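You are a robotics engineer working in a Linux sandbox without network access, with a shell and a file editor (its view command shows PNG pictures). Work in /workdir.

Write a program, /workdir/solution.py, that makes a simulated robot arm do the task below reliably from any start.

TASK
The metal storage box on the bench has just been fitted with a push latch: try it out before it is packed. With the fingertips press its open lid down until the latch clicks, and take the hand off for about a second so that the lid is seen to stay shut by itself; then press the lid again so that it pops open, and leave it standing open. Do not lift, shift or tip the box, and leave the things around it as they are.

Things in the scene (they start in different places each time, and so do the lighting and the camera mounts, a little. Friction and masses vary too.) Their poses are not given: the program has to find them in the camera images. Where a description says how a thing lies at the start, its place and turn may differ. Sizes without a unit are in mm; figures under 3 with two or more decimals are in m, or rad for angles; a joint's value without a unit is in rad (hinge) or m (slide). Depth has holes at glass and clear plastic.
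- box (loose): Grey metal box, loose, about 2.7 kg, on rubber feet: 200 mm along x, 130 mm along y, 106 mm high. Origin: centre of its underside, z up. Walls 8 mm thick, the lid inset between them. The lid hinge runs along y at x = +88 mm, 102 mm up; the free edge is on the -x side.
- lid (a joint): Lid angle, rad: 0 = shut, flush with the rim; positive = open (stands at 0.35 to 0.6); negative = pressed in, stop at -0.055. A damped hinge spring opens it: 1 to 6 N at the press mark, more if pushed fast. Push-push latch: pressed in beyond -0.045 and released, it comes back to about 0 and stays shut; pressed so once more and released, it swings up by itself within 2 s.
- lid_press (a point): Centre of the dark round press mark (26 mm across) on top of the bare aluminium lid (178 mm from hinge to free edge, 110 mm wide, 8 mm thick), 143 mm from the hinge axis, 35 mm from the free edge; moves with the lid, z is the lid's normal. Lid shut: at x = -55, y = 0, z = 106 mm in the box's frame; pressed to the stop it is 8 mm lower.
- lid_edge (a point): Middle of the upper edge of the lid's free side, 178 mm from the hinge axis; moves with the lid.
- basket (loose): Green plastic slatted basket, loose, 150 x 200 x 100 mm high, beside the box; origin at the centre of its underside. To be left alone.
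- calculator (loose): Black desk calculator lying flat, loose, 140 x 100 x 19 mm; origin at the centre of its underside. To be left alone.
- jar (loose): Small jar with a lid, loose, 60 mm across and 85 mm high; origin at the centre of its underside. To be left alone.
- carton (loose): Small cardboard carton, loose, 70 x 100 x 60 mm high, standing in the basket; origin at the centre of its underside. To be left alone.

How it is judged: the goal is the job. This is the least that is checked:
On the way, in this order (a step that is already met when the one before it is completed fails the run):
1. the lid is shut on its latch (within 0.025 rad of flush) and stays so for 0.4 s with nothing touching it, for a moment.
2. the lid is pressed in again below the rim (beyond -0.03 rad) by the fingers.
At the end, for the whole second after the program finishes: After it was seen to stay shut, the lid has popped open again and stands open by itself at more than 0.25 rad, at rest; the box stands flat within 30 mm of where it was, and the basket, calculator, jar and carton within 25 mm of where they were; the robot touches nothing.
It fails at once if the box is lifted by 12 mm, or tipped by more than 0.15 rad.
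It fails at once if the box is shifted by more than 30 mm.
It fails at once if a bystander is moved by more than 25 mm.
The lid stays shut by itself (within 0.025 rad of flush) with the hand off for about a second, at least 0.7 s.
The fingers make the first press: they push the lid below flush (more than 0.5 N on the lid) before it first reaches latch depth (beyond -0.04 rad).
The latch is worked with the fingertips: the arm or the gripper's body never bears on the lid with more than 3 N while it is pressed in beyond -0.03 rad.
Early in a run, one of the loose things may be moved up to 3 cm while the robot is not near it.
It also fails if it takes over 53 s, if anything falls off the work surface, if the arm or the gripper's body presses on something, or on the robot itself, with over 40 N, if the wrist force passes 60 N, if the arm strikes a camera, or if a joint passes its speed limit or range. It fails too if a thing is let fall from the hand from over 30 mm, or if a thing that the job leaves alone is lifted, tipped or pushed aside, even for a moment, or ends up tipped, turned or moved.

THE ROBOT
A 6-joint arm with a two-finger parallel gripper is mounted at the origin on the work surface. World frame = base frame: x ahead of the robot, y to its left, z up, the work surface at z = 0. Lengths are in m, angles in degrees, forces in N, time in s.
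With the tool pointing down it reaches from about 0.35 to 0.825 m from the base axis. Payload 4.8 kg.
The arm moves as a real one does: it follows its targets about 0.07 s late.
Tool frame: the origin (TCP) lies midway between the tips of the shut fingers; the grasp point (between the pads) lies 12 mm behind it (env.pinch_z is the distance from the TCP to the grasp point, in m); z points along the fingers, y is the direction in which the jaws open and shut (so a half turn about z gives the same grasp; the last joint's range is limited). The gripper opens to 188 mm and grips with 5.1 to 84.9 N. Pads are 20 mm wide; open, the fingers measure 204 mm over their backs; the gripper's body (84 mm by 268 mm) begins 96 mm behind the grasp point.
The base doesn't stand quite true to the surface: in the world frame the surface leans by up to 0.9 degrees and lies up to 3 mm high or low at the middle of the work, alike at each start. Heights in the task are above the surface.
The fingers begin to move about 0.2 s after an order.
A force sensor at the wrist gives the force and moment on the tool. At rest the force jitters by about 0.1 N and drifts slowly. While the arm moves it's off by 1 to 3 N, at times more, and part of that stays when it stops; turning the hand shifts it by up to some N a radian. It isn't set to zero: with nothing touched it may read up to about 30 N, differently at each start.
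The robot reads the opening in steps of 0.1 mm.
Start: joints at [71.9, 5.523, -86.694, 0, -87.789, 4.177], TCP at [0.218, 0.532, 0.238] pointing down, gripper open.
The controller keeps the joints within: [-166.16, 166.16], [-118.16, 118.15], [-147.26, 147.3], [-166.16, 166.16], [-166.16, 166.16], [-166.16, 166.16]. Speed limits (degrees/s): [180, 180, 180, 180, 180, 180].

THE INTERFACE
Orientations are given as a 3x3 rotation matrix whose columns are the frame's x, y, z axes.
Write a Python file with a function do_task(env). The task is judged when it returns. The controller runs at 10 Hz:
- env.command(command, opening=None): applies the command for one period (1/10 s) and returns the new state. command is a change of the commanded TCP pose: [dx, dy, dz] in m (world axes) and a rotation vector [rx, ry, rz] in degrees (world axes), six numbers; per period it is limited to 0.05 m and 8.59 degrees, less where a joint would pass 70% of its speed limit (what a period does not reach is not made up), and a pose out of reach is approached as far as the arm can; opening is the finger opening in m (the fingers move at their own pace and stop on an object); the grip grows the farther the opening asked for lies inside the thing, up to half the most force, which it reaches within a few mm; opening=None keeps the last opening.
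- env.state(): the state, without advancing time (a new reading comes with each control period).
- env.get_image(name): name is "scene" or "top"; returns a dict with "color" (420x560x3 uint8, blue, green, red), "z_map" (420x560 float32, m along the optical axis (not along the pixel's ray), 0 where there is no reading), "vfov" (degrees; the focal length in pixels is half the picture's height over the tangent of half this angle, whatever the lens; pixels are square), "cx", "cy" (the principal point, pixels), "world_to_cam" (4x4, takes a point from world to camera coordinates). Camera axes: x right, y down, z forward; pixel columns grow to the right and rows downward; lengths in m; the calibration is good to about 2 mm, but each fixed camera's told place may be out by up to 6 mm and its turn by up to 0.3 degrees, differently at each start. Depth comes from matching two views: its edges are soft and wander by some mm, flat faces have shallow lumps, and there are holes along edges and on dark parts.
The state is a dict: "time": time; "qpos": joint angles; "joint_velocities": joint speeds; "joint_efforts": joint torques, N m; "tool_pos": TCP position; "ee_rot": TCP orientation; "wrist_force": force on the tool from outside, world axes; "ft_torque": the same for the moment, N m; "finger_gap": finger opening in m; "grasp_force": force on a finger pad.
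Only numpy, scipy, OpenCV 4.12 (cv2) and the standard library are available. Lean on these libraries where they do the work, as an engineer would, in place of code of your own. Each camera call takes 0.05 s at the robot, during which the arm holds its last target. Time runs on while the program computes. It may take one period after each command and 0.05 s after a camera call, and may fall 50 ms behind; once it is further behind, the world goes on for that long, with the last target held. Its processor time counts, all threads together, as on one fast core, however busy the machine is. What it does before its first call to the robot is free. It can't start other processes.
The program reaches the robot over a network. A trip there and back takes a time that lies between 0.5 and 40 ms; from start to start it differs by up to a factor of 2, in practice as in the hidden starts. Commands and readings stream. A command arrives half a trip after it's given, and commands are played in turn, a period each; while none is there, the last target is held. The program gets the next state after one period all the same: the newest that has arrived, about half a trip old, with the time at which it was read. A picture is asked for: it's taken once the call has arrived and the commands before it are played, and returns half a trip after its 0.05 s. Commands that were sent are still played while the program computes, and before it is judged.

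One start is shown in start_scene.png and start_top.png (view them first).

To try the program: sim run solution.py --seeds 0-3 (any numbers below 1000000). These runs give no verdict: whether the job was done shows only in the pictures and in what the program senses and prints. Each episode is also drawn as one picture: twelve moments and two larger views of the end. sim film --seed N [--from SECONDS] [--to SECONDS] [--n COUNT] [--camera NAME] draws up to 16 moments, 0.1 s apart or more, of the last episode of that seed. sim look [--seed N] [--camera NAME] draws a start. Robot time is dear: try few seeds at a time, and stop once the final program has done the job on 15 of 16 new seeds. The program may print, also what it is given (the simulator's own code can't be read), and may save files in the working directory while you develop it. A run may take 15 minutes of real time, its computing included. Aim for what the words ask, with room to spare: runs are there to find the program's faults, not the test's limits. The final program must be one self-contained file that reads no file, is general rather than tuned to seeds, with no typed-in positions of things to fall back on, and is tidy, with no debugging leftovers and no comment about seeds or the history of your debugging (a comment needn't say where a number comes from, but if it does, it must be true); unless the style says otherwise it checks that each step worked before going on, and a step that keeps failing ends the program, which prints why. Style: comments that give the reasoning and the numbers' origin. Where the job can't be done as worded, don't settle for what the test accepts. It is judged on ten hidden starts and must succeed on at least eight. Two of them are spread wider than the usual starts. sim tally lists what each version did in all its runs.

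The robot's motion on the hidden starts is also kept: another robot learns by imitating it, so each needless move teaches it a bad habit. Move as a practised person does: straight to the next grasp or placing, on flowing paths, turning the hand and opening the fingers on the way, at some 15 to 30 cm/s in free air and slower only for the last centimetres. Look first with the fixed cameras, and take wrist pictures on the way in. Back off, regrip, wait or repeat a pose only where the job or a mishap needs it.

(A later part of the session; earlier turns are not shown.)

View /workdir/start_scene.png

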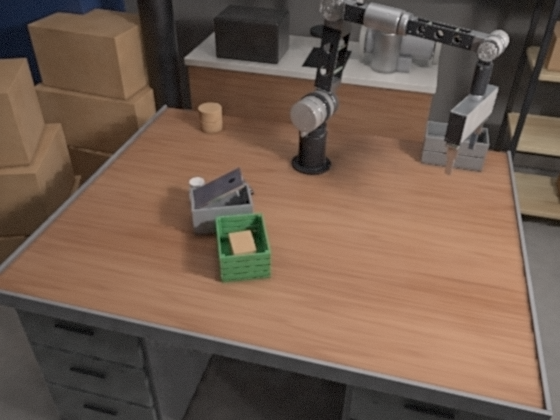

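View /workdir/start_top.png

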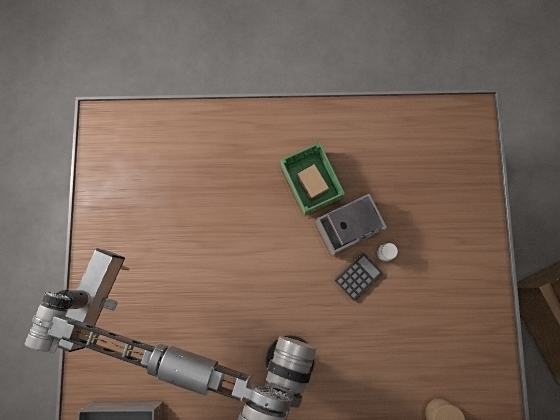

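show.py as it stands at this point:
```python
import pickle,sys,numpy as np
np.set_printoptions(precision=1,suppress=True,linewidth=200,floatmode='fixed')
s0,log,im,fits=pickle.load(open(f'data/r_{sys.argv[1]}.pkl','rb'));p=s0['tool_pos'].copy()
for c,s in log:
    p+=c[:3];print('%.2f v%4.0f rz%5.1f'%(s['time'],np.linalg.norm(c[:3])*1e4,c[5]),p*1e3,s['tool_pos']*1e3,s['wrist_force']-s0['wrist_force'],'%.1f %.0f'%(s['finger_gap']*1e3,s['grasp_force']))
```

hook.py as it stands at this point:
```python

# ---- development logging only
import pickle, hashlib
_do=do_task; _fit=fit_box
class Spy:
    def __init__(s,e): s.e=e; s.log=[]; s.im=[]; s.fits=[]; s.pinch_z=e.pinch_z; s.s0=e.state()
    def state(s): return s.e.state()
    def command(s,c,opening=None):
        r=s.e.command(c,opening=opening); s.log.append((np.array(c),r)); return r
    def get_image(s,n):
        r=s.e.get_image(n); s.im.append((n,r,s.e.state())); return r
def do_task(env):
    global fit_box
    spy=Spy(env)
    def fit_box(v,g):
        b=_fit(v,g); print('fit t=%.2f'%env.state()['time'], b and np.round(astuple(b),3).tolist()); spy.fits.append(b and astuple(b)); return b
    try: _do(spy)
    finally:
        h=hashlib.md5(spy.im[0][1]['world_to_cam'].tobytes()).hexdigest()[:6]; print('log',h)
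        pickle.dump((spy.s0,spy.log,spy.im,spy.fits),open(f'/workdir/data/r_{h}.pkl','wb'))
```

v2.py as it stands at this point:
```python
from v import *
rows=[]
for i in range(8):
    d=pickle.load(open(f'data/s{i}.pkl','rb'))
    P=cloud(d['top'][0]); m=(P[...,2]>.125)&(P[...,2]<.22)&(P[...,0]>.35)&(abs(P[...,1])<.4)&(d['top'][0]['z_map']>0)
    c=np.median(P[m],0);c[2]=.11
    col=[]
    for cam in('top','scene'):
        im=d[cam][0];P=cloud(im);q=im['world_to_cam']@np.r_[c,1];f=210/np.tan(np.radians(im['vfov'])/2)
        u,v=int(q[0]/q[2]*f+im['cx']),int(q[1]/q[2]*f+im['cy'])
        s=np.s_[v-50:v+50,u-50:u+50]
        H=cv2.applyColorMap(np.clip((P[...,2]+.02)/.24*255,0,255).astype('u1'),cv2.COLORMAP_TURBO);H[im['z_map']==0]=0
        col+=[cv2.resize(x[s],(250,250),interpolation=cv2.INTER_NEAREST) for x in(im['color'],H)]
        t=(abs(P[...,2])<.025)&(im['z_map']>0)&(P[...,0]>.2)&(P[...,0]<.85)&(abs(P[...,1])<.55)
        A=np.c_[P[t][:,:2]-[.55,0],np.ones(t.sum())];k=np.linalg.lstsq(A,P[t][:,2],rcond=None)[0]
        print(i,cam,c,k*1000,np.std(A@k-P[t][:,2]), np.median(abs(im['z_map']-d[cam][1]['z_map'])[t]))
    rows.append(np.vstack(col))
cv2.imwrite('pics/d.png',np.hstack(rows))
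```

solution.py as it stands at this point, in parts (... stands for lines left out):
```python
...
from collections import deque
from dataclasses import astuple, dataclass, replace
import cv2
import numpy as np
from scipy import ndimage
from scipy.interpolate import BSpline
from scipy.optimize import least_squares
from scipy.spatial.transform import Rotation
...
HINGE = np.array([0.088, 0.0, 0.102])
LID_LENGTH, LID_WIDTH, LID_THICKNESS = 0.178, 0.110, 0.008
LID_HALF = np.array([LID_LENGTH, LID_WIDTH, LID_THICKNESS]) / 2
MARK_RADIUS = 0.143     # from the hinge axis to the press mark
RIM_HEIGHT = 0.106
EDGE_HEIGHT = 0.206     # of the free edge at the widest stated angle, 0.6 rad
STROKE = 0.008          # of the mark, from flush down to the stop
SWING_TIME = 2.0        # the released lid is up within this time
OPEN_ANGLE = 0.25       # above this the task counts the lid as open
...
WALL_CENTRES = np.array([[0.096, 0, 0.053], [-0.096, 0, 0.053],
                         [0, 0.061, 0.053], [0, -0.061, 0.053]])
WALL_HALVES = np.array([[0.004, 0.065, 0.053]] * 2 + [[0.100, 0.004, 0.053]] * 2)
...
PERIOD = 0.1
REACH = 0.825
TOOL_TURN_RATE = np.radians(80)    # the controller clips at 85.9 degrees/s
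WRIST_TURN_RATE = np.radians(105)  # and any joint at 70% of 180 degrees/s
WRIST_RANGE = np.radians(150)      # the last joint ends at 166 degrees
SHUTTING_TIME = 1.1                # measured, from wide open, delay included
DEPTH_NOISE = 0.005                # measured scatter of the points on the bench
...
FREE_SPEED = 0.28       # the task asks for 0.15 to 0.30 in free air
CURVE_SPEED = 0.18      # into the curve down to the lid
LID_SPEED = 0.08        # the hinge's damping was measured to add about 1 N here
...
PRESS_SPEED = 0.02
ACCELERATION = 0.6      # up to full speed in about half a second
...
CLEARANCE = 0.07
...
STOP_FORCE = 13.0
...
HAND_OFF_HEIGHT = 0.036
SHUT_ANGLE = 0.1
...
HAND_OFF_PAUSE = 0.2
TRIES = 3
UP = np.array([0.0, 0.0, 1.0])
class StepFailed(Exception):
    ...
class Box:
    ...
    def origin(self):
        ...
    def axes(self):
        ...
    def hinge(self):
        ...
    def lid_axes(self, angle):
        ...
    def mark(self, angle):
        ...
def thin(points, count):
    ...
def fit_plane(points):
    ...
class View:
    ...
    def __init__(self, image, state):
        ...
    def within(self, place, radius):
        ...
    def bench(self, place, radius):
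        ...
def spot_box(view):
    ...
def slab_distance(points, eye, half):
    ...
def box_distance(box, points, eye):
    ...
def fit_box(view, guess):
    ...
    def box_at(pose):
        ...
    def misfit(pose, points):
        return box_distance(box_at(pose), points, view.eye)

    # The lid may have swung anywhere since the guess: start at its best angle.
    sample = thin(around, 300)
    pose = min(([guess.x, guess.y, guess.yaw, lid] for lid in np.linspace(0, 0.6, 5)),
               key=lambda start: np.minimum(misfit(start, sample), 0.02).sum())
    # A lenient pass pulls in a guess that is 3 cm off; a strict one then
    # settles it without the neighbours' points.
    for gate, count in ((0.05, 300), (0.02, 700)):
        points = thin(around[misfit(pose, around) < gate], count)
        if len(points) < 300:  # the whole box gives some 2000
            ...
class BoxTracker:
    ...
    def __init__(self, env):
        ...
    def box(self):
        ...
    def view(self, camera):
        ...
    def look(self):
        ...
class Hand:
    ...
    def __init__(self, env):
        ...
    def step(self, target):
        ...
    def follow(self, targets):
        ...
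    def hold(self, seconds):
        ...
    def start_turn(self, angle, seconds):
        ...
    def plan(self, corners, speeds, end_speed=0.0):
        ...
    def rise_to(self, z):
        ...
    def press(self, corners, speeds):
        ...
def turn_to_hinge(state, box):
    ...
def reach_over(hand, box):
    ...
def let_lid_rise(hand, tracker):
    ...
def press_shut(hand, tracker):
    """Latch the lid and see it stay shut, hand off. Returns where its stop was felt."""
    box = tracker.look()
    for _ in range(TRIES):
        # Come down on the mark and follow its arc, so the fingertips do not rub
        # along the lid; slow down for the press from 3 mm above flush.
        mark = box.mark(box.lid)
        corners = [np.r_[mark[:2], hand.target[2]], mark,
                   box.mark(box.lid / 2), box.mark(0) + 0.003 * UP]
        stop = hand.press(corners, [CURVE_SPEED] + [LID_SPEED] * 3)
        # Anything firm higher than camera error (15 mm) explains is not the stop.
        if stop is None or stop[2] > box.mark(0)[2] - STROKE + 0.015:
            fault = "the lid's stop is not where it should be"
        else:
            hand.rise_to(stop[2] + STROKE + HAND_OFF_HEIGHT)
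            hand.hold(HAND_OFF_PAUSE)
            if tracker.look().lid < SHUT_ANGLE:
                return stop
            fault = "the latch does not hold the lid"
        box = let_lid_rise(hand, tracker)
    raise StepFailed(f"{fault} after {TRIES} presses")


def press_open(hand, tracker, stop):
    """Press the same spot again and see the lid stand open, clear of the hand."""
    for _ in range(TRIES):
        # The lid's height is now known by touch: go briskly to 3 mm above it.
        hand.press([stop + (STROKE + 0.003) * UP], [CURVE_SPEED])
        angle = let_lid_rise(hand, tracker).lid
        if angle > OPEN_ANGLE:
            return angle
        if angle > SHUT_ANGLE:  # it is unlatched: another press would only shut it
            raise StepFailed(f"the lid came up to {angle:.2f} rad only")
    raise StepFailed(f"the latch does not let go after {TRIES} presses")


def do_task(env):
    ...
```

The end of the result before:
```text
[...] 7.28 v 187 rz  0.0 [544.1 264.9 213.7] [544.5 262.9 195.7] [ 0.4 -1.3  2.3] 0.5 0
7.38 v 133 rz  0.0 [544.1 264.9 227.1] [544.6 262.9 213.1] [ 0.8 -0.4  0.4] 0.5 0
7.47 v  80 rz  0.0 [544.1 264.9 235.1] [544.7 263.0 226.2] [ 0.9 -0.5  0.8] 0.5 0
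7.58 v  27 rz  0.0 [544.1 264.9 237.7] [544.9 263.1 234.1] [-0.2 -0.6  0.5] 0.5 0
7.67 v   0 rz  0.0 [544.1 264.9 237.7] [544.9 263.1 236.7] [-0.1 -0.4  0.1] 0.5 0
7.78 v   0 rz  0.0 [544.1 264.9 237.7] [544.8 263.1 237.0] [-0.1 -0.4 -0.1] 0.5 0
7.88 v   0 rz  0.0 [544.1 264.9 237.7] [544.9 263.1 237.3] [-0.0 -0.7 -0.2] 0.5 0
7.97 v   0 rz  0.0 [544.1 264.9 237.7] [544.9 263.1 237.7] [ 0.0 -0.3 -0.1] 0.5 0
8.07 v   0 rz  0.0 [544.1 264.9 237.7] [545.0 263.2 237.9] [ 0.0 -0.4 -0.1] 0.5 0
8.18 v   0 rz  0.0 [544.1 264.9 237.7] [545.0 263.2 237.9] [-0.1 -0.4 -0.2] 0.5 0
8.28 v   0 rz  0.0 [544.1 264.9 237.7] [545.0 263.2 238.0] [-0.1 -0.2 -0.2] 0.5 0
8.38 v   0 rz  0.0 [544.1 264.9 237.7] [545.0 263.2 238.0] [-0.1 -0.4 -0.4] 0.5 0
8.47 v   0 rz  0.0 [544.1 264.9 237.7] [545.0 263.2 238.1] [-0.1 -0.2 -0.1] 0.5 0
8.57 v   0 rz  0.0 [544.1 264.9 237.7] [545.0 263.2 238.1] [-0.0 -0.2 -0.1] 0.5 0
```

```bash
cd /workdir; cat > t2.py <<'E'
from solution import *
import pickle,sys,glob,copy
np.set_printoptions(precision=3,suppress=True,linewidth=200)
A=lambda b:np.array(astuple(b)) if b else np.full(5,np.nan)
rng=np.random.default_rng(0);T=[]
for h in sys.argv[1:]:
    s0,log,im,fits=pickle.load(open(f'data/r_{h}.pkl','rb'))
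    V=[View(i,s) for n,i,s in im];b=Box(*fits[2])
    E=[A(fit_box(V[2],replace(b,x=b.x+.035*np.cos(a),y=b.y+.035*np.sin(a),yaw=b.yaw+rng.uniform(-.2,.2))))-A(b) for a in np.arange(16)*np.pi/8]
    m=V[1].within(b.origin,.165);n=(box_distance(b,V[1].grid[m],V[1].eye)<.02)&(V[1].grid[m][:,2]>.035)
    m=V[0].within(b.origin,.165);n2=(V[0].grid[m][:,2]>.125)
    print(h,'shifted',np.abs(E).max(0),'scene spot',A(spot_box(V[1]))-A(b),n.sum(),n2.sum())
    i=im[1][1];q=i['world_to_cam']@np.r_[b.origin+[0,0,.08],1];f=210/np.tan(np.radians(i['vfov'])/2);u,v=int(q[0]/q[2]*f+i['cx']),int(q[1]/q[2]*f+i['cy'])
    C=[im[k][1]['color'] for k in(2,3,-1)]+[cv2.absdiff(im[1][1]['color'],im[-1][1]['color'])*2]
    T.append(np.vstack([cv2.resize(c[v-100:v+100,u-100:u+100],(330,330)) for c in C]))
cv2.imwrite('pics/d.png',np.hstack(T))
E
python3 t2.py 992799 5219da 9b2909 db04ee 29437e 706c5d
```

View /workdir/pics/d.png

```text
992799 shifted [0.001 0.002 0.001 0.012 0.008] scene spot [ 0.004 -0.    -0.    -0.006 -0.01 ] 2629 1040
5219da shifted [0.    0.    0.001 0.011 0.008] scene spot [ 0.004  0.006 -0.001  0.03   0.005] 2539 1381
9b2909 shifted [0.    0.001 0.001 0.008 0.006] scene spot [ 0.005  0.002  0.     0.023 -0.024] 2651 1318
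db04ee shifted [0.    0.001 0.001 0.01  0.008] scene spot [ 0.009 -0.002 -0.003  0.012  0.009] 1505 1286
29437e shifted [0.001 0.001 0.002 0.009 0.012] scene spot [-0.004  0.004 -0.002 -0.022  0.026] 3195 1037
706c5d shifted [0.    0.    0.001 0.01  0.012] scene spot [ 0.002  0.006 -0.001  0.053 -0.023] 2878 1270
```

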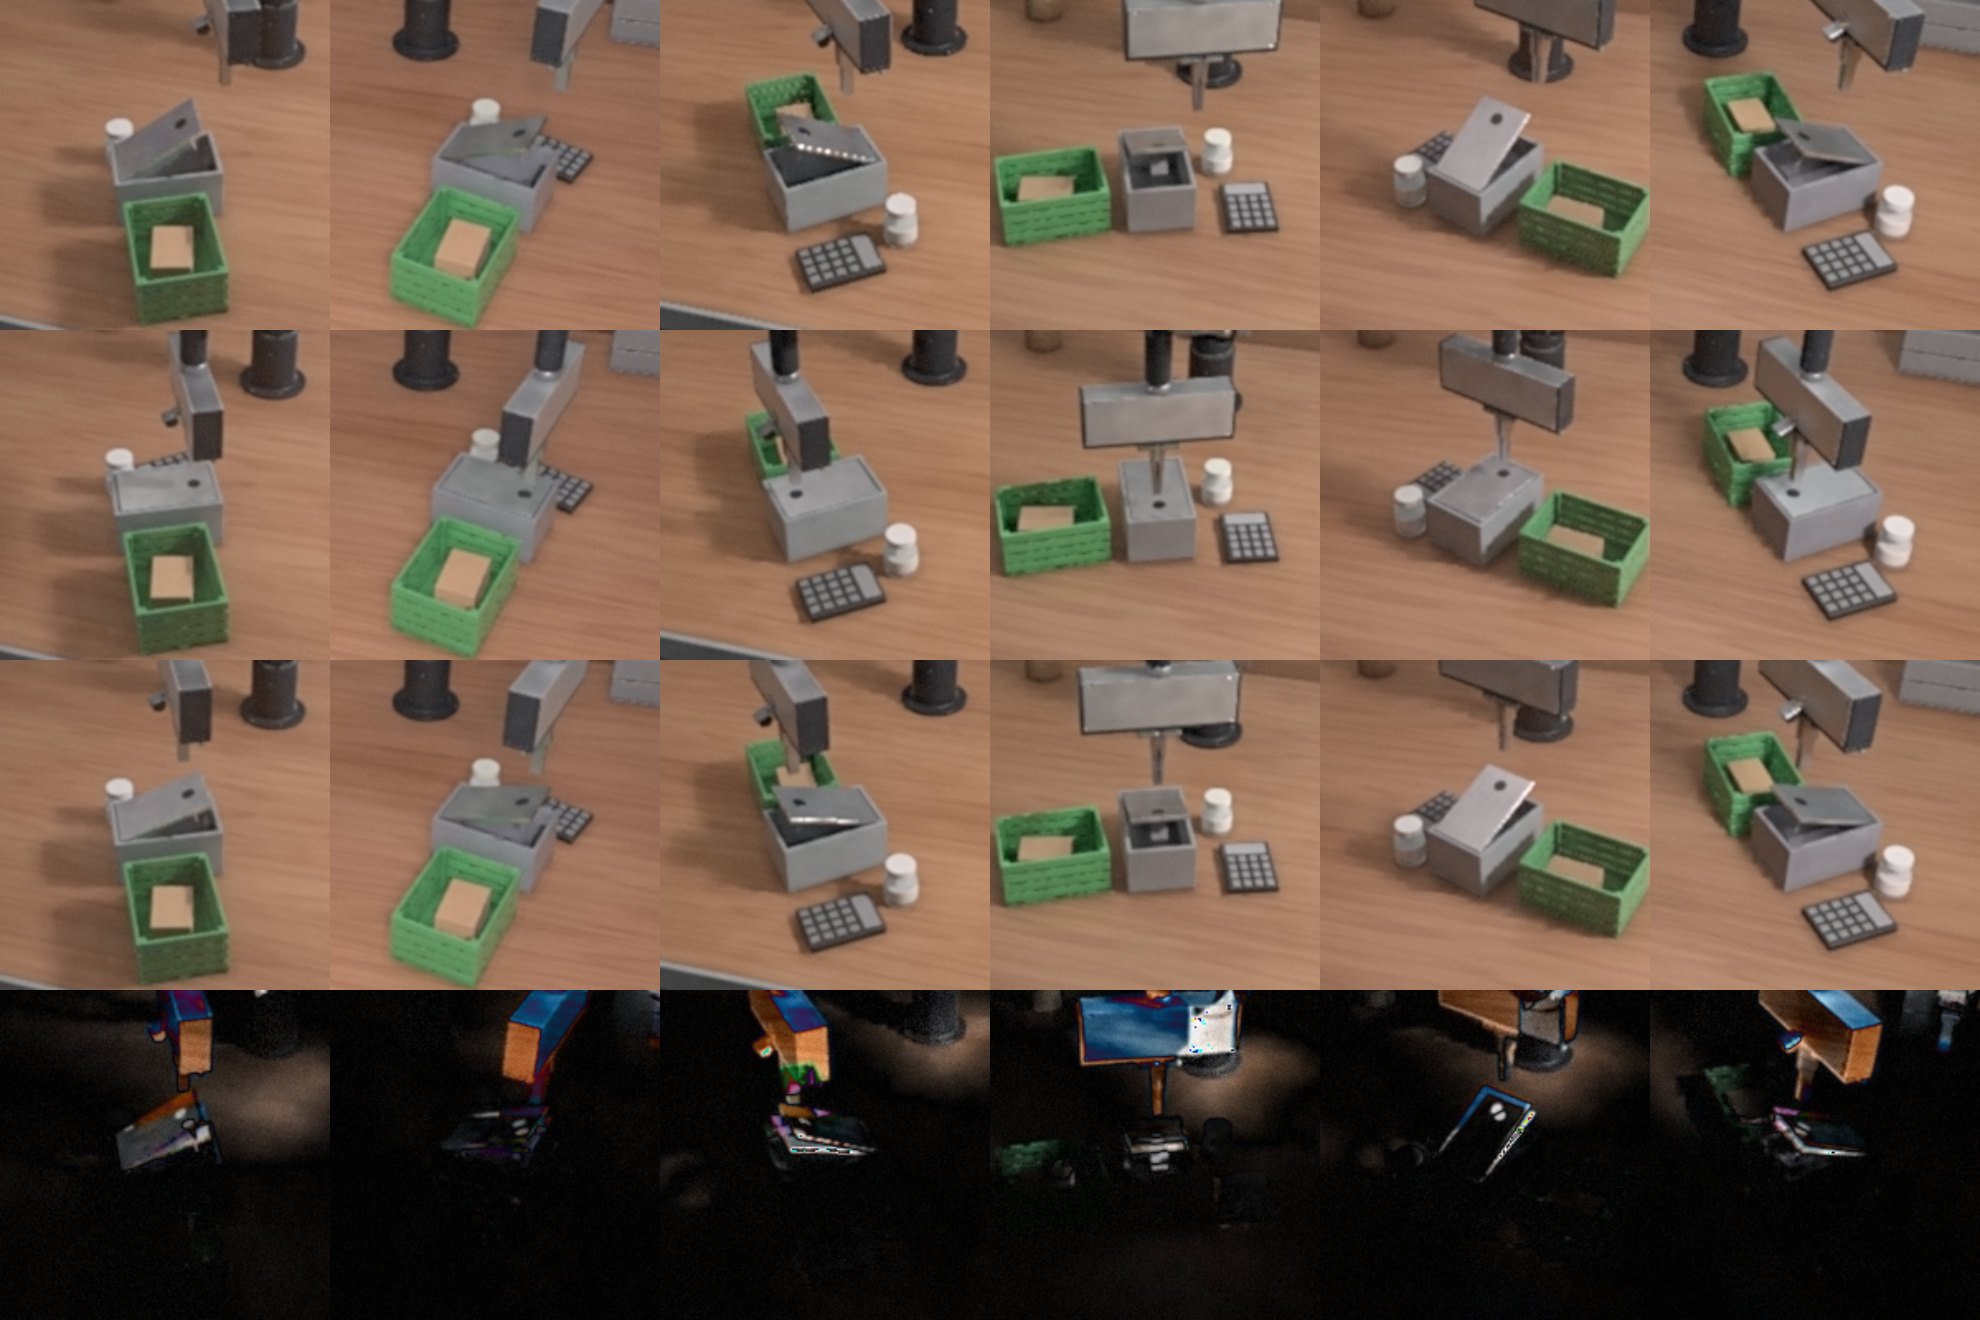

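```bash
cd /workdir; python3 - <<'E'
s=open('solution.py').read()
old=s[s.index("        # Anything firm higher than camera"):s.index("def press_open")]
new='''        if stop is None:
            raise StepFailed("nothing firm is where the lid's stop should be")
        hand.rise_to(stop[2] + STROKE + HAND_OFF_HEIGHT)
        hand.hold(HAND_OFF_PAUSE)
        if tracker.look().lid < SHUT_ANGLE:
            return stop
        # The press fell short, perhaps on the rim: free the lid and aim afresh.
        box = let_lid_rise(hand, tracker)
    raise StepFailed(f"the latch does not hold the lid after {TRIES} presses")


'''
s=s.replace(old,new)
s=s.replace("# the whole box gives some 2000","# the whole box gives well over 1000")
open('solution.py','w').write(s)
E
cat > fa.py <<'E'

_init=BoxTracker.__init__; _look=BoxTracker.look; n=[0]
def init(s,e):
    _init(s,e); s.seen=replace(s.seen,x=s.seen.x+.03)
def look(s):
    b=_look(s); n[0]+=1
    return replace(b,x=b.x-.036*np.cos(b.yaw),y=b.y-.036*np.sin(b.yaw)) if n[0]==1 else b
BoxTracker.__init__=init; BoxTracker.look=look
E
cat > fb.py <<'E'

_press=Hand.press; n=[0]
def press(s,c,v):
    n[0]+=1
    if n[0] in (1,3):
        s.follow(s.plan(c[:-1]+[c[-1]-.005*UP],v)); return s.target.copy()
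    return _press(s,c,v)
Hand.press=press
E
cat solution.py fa.py hook.py > fault_rim.py; cat solution.py fb.py hook.py > fault_shallow.py; sim run fault_rim.py --seeds 6; sim run fault_shallow.py --seeds 7; python3 show.py 584bed | sed -n 18,60p
```

```text
seed 6: ran (16.22 s, 0.17 s of it while the program computed)
  peaks (forces smoothed over 0.04 s; joint_speed as a share of its limit): {'wrist_N': 22.36, 'joint_speed': 0.18}
  printed:
    fit t=0.17 [0.577, -0.022, 0.004, 0.227, 0.559]
    fit t=0.17 [0.582, -0.021, 0.003, 0.24, 0.553]
    fit t=2.74 [0.582, -0.02, 0.003, 0.241, 0.565]
    fit t=6.16 [0.582, -0.02, 0.003, 0.2, 0.226]
    fit t=8.12 [0.582, -0.02, 0.003, 0.237, 0.323]
    fit t=11.49 [0.58, -0.021, 0.003, 0.241, -0.002]
    fit t=14.85 [0.582, -0.021, 0.003, 0.241, 0.325]
    The latch works: the lid stayed shut and now stands open at 0.32 rad.
    log 584bed
seed 6 drawn, picture: /workdir/pics/film_15_6.png
1 run
seed 7: ran (17.53 s, 0.33 s of it while the program computed)
  peaks (forces smoothed over 0.04 s; joint_speed as a share of its limit): {'wrist_N': 14.05, 'joint_speed': 0.2}
  printed:
    fit t=0.18 [0.548, 0.234, 0.004, -1.829, 0.487]
    fit t=0.18 [0.535, 0.237, 0.006, -1.833, 0.469]
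    fit t=1.85 [0.536, 0.237, 0.006, -1.843, 0.47]
    fit t=4.47 [0.535, 0.236, 0.006, -1.818, 0.245]
    fit t=6.44 [0.536, 0.237, 0.006, -1.835, 0.345]
    fit t=9.60 [0.537, 0.237, 0.006, -1.813, 0.005]
    fit t=12.32 [0.535, 0.237, 0.006, -1.847, -0.006]
    fit t=16.18 [0.537, 0.237, 0.006, -1.821, 0.344]
    The latch works: the lid stayed shut and now stands open at 0.34 rad.
    log 050406
seed 7 drawn, picture: /workdir/pics/film_16_7.png
1 run
1.98 v 269 rz -2.8 [443.6 181.3 249.2] [431.9 195.5 249.8] [-0.2  0.1 -1.0] 0.5 0
2.08 v 269 rz -2.5 [458.1 158.7 249.9] [446.4 173.0 250.6] [-1.5  0.4 -0.4] 0.5 0
2.17 v 269 rz -2.2 [472.7 136.1 250.7] [461.0 150.5 251.4] [ 0.8 -0.4 -1.2] 0.5 0
2.27 v 269 rz -1.8 [487.2 113.5 251.4] [475.5 128.0 252.1] [0.9 0.2 0.3] 0.5 0
2.38 v 269 rz -1.5 [501.8  90.8 252.1] [489.9 105.5 252.9] [-1.0  0.6 -0.7] 0.5 0
2.48 v 269 rz -1.1 [516.3  68.2 252.8] [504.4  83.0 253.7] [ 0.1 -0.4  0.7] 0.5 0
2.58 v 254 rz -0.6 [530.1  46.9 253.5] [518.7  60.7 254.4] [ 1.6 -1.2  1.8] 0.5 0
2.67 v 201 rz -0.2 [540.9  30.0 254.0] [531.9  39.7 255.0] [ 0.3  0.1 -0.4] 0.5 0
2.89 v 174 rz  0.0 [534.6  13.8 253.4] [540.0  26.4 255.0] [ 3.7 11.5 -1.2] 0.5 0
2.99 v 172 rz  0.0 [528.3  -2.0 251.3] [534.1   7.1 254.0] [-0.7 -0.3  0.3] 0.5 0
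3.09 v 167 rz  0.0 [522.4 -17.0 246.8] [527.3 -10.5 250.9] [ 1.0 -0.7  1.1] 0.5 0
3.19 v 157 rz  0.0 [517.5 -29.4 238.4] [521.8 -24.0 245.2] [0.5 0.7 2.0] 0.5 0
3.29 v 142 rz  0.0 [515.0 -35.8 226.1] [516.9 -34.1 235.6] [-0.4 -1.5  0.6] 0.5 0
3.39 v 125 rz  0.0 [514.7 -36.5 213.6] [513.4 -38.4 222.8] [-0.0 -1.0  0.3] 0.5 0
3.49 v 110 rz  0.0 [514.1 -36.6 202.6] [513.7 -38.4 211.3] [ 0.3 -0.2 -0.5] 0.5 0
3.59 v  98 rz  0.0 [513.1 -36.8 192.9] [513.7 -38.5 201.5] [ 0.6 -1.3  3.2] 0.5 2
3.69 v  88 rz  0.0 [511.6 -37.2 184.2] [511.7 -38.9 192.2] [-4.0 -1.0  3.5] 0.5 2
3.79 v  82 rz  0.0 [509.6 -37.7 176.3] [510.9 -39.1 183.1] [-3.4 -0.6  4.3] 0.5 2
3.89 v  78 rz  0.0 [506.9 -38.3 168.9] [508.9 -39.6 174.0] [-3.1 -0.4  4.1] 0.5 2
3.99 v  77 rz  0.0 [503.8 -39.1 161.9] [506.3 -40.3 166.0] [-3.3 -0.4  3.7] 0.5 2
4.09 v  77 rz  0.0 [501.2 -39.7 154.7] [503.9 -40.9 159.3] [-2.6 -0.8  3.3] 0.5 2
4.19 v  77 rz  0.0 [498.9 -40.2 147.3] [501.8 -41.4 152.5] [-1.1  0.9  3.7] 0.5 2
4.29 v  77 rz  0.0 [496.9 -40.7 139.8] [499.9 -41.8 145.4] [-1.2  0.6  4.0] 0.5 2
4.39 v  77 rz  0.0 [495.1 -41.2 132.3] [498.2 -42.1 138.1] [-0.3  0.7  3.3] 0.5 2
4.49 v  77 rz  0.0 [493.4 -41.5 124.8] [496.9 -42.3 130.8] [ 0.7 -0.5  3.2] 0.5 2
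4.59 v  77 rz  0.0 [491.9 -41.9 117.3] [495.9 -42.5 123.7] [ 0.0 -0.6  3.9] 0.5 2
4.69 v  47 rz  0.0 [491.1 -42.1 112.6] [495.3 -42.6 117.5] [ 0.0 -0.2  3.7] 0.5 2
4.79 v  20 rz  0.0 [491.1 -42.1 110.6] [495.0 -42.6 114.4] [ 2.1 -0.5  3.0] 0.5 2
4.89 v  20 rz  0.0 [491.1 -42.1 108.6] [494.8 -42.6 112.6] [ 3.2 -0.3  3.3] 0.5 2
4.99 v  20 rz  0.0 [491.1 -42.1 106.6] [494.6 -42.6 110.2] [ 4.0 -0.8  3.6] 0.5 2
5.09 v  20 rz  0.0 [491.1 -42.1 104.6] [493.7 -42.7 107.5] [3.8 0.1 3.7] 0.5 2
5.19 v  20 rz  0.0 [491.1 -42.1 102.6] [493.4 -42.8 106.1] [ 1.6  1.8 12.5] 0.5 6
5.29 v  20 rz  0.0 [491.1 -42.1 100.6] [493.4 -42.9 105.9] [ 0.3  2.8 20.5] 0.5 10
5.39 v  43 rz  0.0 [491.1 -42.1 104.9] [493.4 -42.8 105.9] [ 0.3  2.8 22.5] 0.5 11
5.49 v  91 rz  0.0 [491.1 -42.1 114.0] [493.3 -42.8 106.2] [6.3 1.0 5.0] 0.5 2
5.59 v 139 rz  0.0 [491.1 -42.1 127.9] [487.5 -43.2 110.9] [ 0.2 -0.2 -1.1] 0.5 0
5.69 v 122 rz  0.0 [491.1 -42.1 140.1] [488.8 -43.4 126.1] [-0.8  0.6  1.5] 0.5 0
5.79 v  73 rz  0.0 [491.1 -42.1 147.4] [490.7 -43.5 139.6] [-0.4 -0.7  1.6] 0.5 0
5.89 v  24 rz  0.0 [491.1 -42.1 149.9] [491.4 -43.6 146.9] [ 1.0 -0.6  0.6] 0.5 0
5.99 v   0 rz  0.0 [491.1 -42.1 149.9] [491.8 -43.5 149.4] [0.5 0.5 0.8] 0.5 0
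6.09 v   0 rz  0.0 [491.1 -42.1 149.9] [491.8 -43.5 149.6] [ 0.4 -0.1  0.6] 0.5 0
6.26 v  26 rz  0.0 [491.1 -42.1 152.5] [491.5 -43.6 150.4] [0.1 0.1 0.0] 0.5 0
6.36 v  79 rz  0.0 [491.1 -42.1 160.5] [491.2 -43.5 154.4] [-0.1  0.3 -1.0] 0.5 0
```

```bash
cd /workdir; sim run solution.py --seeds 100-107
```

```text
seed 100: ran (10.73 s, 0.12 s of it while the program computed)
  peaks (forces smoothed over 0.04 s; joint_speed as a share of its limit): {'wrist_N': 17.47, 'joint_speed': 0.28}
  printed:
    The latch works: the lid stayed shut and now stands open at 0.32 rad.
seed 101: ran (10.89 s, 0.17 s of it while the program computed)
  peaks (forces smoothed over 0.04 s; joint_speed as a share of its limit): {'wrist_N': 18.27, 'joint_speed': 0.37}
  printed:
    The latch works: the lid stayed shut and now stands open at 0.33 rad.
seed 102: ran (10.42 s, 0.11 s of it while the program computed)
  peaks (forces smoothed over 0.04 s; joint_speed as a share of its limit): {'wrist_N': 16.43, 'joint_speed': 0.26}
  printed:
    The latch works: the lid stayed shut and now stands open at 0.32 rad.
seed 103: ran (11.27 s, 0.14 s of it while the program computed)
  peaks (forces smoothed over 0.04 s; joint_speed as a share of its limit): {'wrist_N': 17.77, 'joint_speed': 0.22}
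  printed:
    The latch works: the lid stayed shut and now stands open at 0.31 rad.
seed 104: ran (9.82 s, 0.09 s of it while the program computed)
  peaks (forces smoothed over 0.04 s; joint_speed as a share of its limit): {'wrist_N': 19.27, 'joint_speed': 0.27}
  printed:
    The latch works: the lid stayed shut and now stands open at 0.31 rad.
seed 105: ran (9.84 s, 0.12 s of it while the program computed)
  peaks (forces smoothed over 0.04 s; joint_speed as a share of its limit): {'wrist_N': 15.2, 'joint_speed': 0.21}
  printed:
    The latch works: the lid stayed shut and now stands open at 0.32 rad.
seed 106: ran (11.88 s, 0.07 s of it while the program computed)
  peaks (forces smoothed over 0.04 s; joint_speed as a share of its limit): {'wrist_N': 15.04, 'joint_speed': 0.21}
  printed:
    The latch works: the lid stayed shut and now stands open at 0.33 rad.
seed 107: ran (10.5 s, 0.07 s of it while the program computed)
  peaks (forces smoothed over 0.04 s; joint_speed as a share of its limit): {'wrist_N': 19.3, 'joint_speed': 0.21}
  printed:
    The latch works: the lid stayed shut and now stands open at 0.34 rad.
seed 100 drawn, picture: /workdir/pics/film_24_100.png
seed 101 drawn, picture: /workdir/pics/film_24_101.png
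seed 102 drawn, picture: /workdir/pics/film_24_102.png
seed 103 drawn, picture: /workdir/pics/film_24_103.png
seed 104 drawn, picture: /workdir/pics/film_24_104.png
seed 105 drawn, picture: /workdir/pics/film_24_105.png
seed 106 drawn, picture: /workdir/pics/film_24_106.png
seed 107 drawn, picture: /workdir/pics/film_24_107.png
8 run
```

```bash
cd /workdir; sim run solution.py --seeds 108-115 | grep -v drawn; sim tally
python3 - <<'E'
import cv2,glob,numpy as np
for k in range(2):
    R=[]
    for s in range(100+8*k,108+8*k):
        f=cv2.imread(sorted(glob.glob(f'pics/film_*_{s}.png'))[-1])
        R.append(np.hstack([cv2.resize(f[i//4*225+55:i//4*225+175,i%4*300+95:i%4*300+215],(170,170),interpolation=cv2.INTER_CUBIC) for i in range(12)]))
    cv2.imwrite(f'pics/final{k}.png',np.vstack(R))
E
```

View /workdir/pics/final0.png

View /workdir/pics/final1.png

```text
seed 108: ran (10.29 s, 0.07 s of it while the program computed)
  peaks (forces smoothed over 0.04 s; joint_speed as a share of its limit): {'wrist_N': 18.84, 'joint_speed': 0.47}
  printed:
    The latch works: the lid stayed shut and now stands open at 0.36 rad.
seed 109: ran (10.31 s, 0.09 s of it while the program computed)
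  peaks (forces smoothed over 0.04 s; joint_speed as a share of its limit): {'wrist_N': 17.03, 'joint_speed': 0.18}
  printed:
    The latch works: the lid stayed shut and now stands open at 0.32 rad.
seed 110: ran (10.5 s, 0.07 s of it while the program computed)
  peaks (forces smoothed over 0.04 s; joint_speed as a share of its limit): {'wrist_N': 18.28, 'joint_speed': 0.23}
  printed:
    The latch works: the lid stayed shut and now stands open at 0.34 rad.
seed 111: ran (10.83 s, 0.09 s of it while the program computed)
  peaks (forces smoothed over 0.04 s; joint_speed as a share of its limit): {'wrist_N': 19.04, 'joint_speed': 0.19}
  printed:
    The latch works: the lid stayed shut and now stands open at 0.32 rad.
seed 112: ran (10.42 s, 0.2 s of it while the program computed)
  peaks (forces smoothed over 0.04 s; joint_speed as a share of its limit): {'wrist_N': 16.4, 'joint_speed': 0.25}
  printed:
    The latch works: the lid stayed shut and now stands open at 0.35 rad.
seed 113: ran (11.2 s, 0.07 s of it while the program computed)
  peaks (forces smoothed over 0.04 s; joint_speed as a share of its limit): {'wrist_N': 14.87, 'joint_speed': 0.19}
  printed:
    The latch works: the lid stayed shut and now stands open at 0.33 rad.
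seed 114: ran (11.29 s, 0.06 s of it while the program computed)
  peaks (forces smoothed over 0.04 s; joint_speed as a share of its limit): {'wrist_N': 18.52, 'joint_speed': 0.3}
  printed:
    The latch works: the lid stayed shut and now stands open at 0.33 rad.
seed 115: ran (9.92 s, 0.08 s of it while the program computed)
  peaks (forces smoothed over 0.04 s; joint_speed as a share of its limit): {'wrist_N': 15.3, 'joint_speed': 0.17}
  printed:
    The latch works: the lid stayed shut and now stands open at 0.31 rad.
8 run
version 1, grab.py: 8 runs, on seeds 0-7; peak wrist force 0 N, highest fall 0 mm, largest shift of a thing to be left alone 0 mm
version 2, dev.py: 1 runs, on seeds 0; peak wrist force 15 N, highest fall 0 mm, largest shift of a thing to be left alone 0 mm
version 3, dev.py: 5 runs, on seeds 1-5; peak wrist force 19 N, highest fall 0 mm, largest shift of a thing to be left alone 0 mm
version 4, fault_rim.py: 1 runs, on seeds 6; peak wrist force 22 N, highest fall 0 mm, largest shift of a thing to be left alone 0 mm
version 5, fault_shallow.py: 1 runs, on seeds 7; peak wrist force 14 N, highest fall 0 mm, largest shift of a thing to be left alone 0 mm
version 6, solution.py as it stands: 16 runs, on seeds 100-115; peak wrist force 19 N, highest fall 0 mm, largest shift of a thing to be left alone 0 mm
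```

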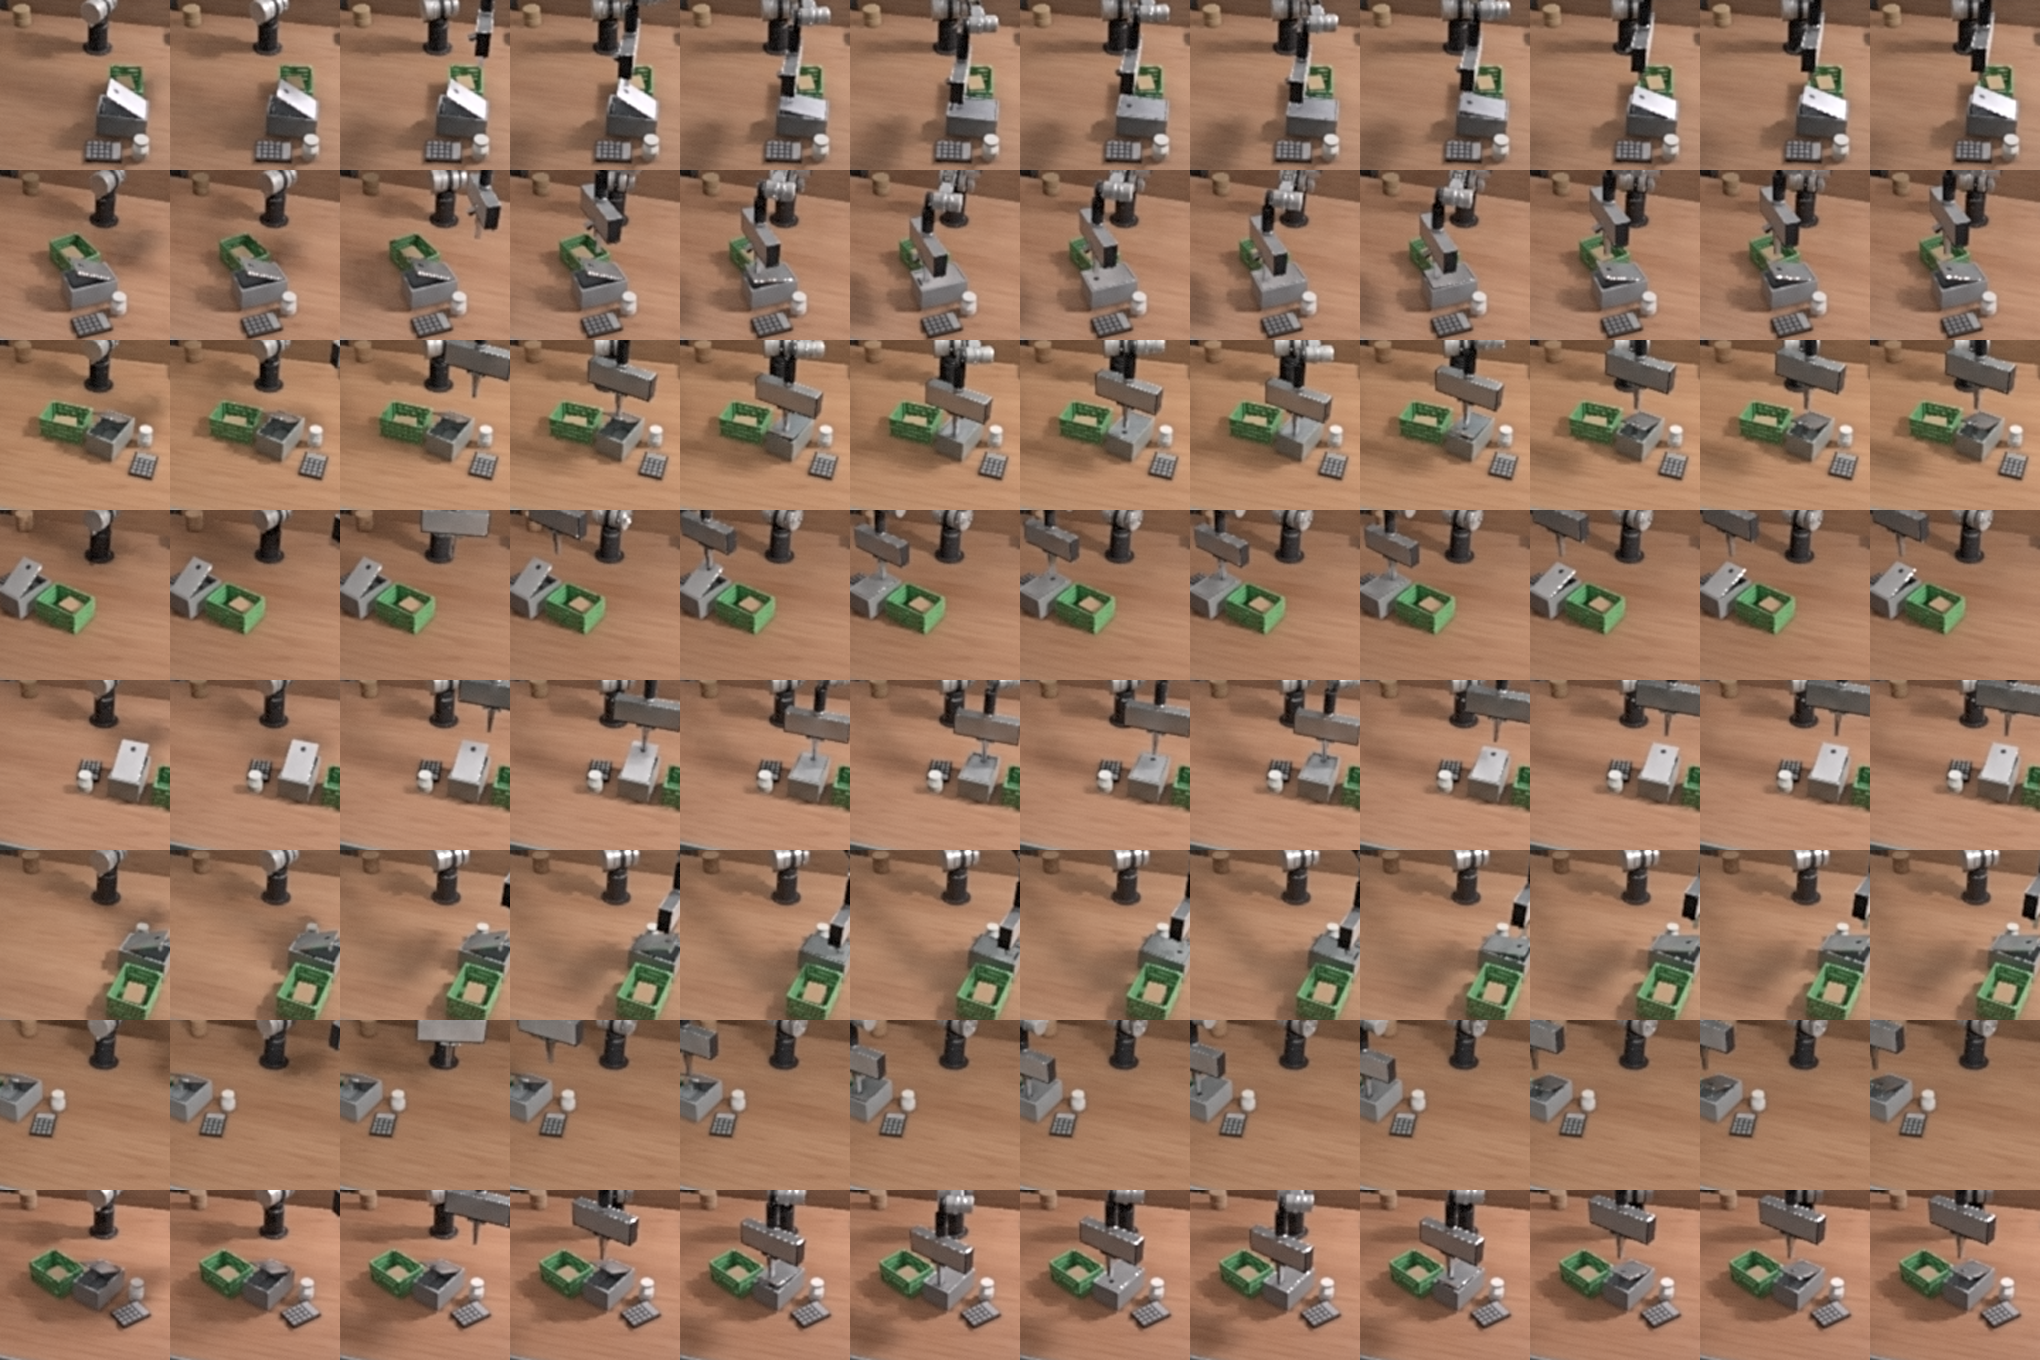

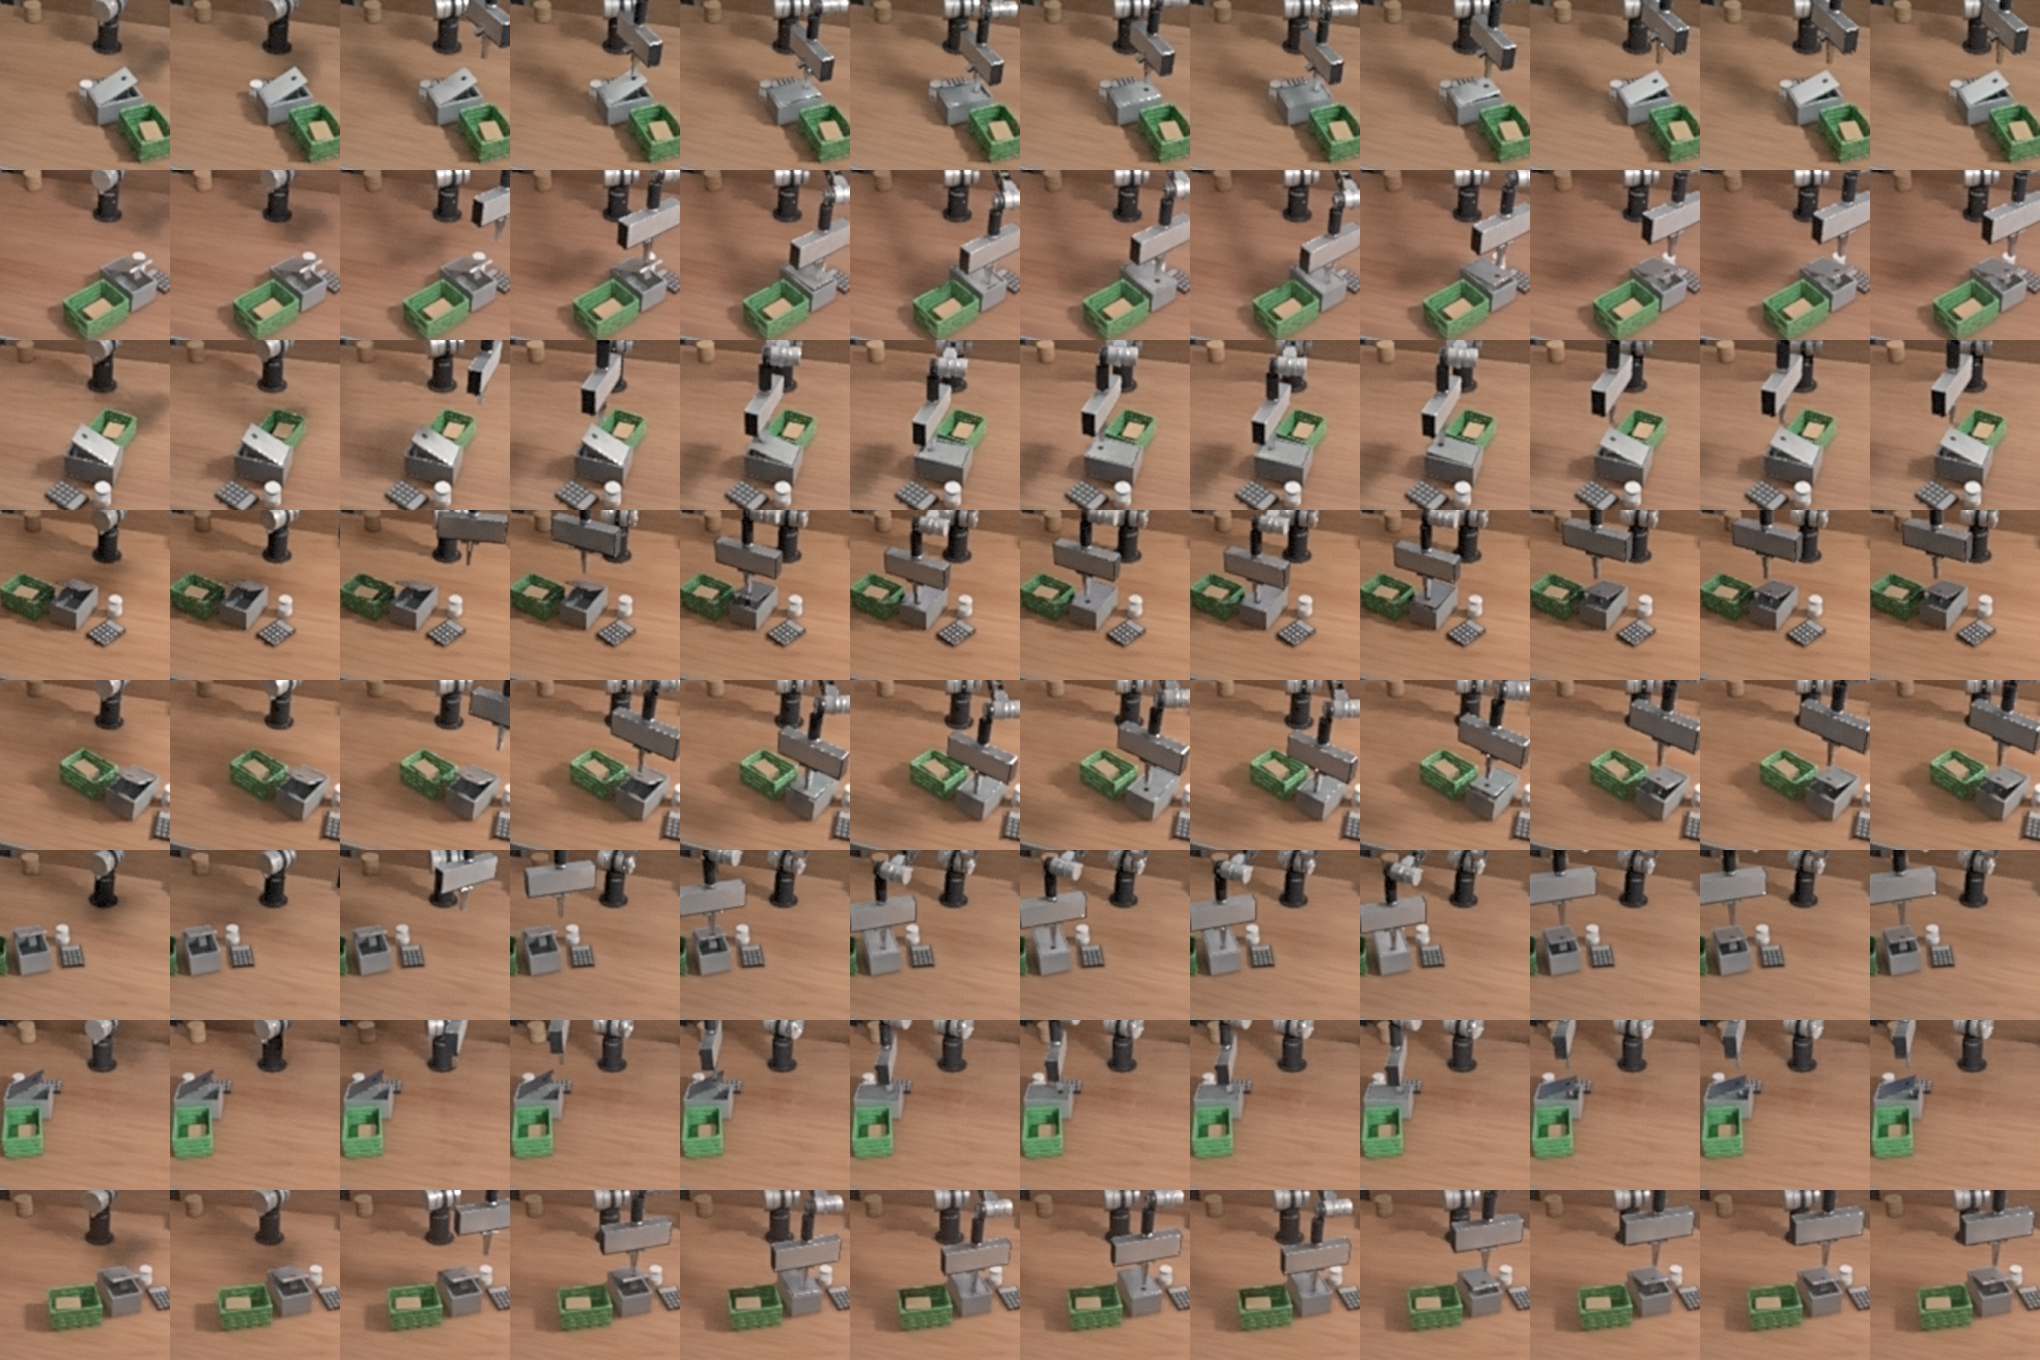

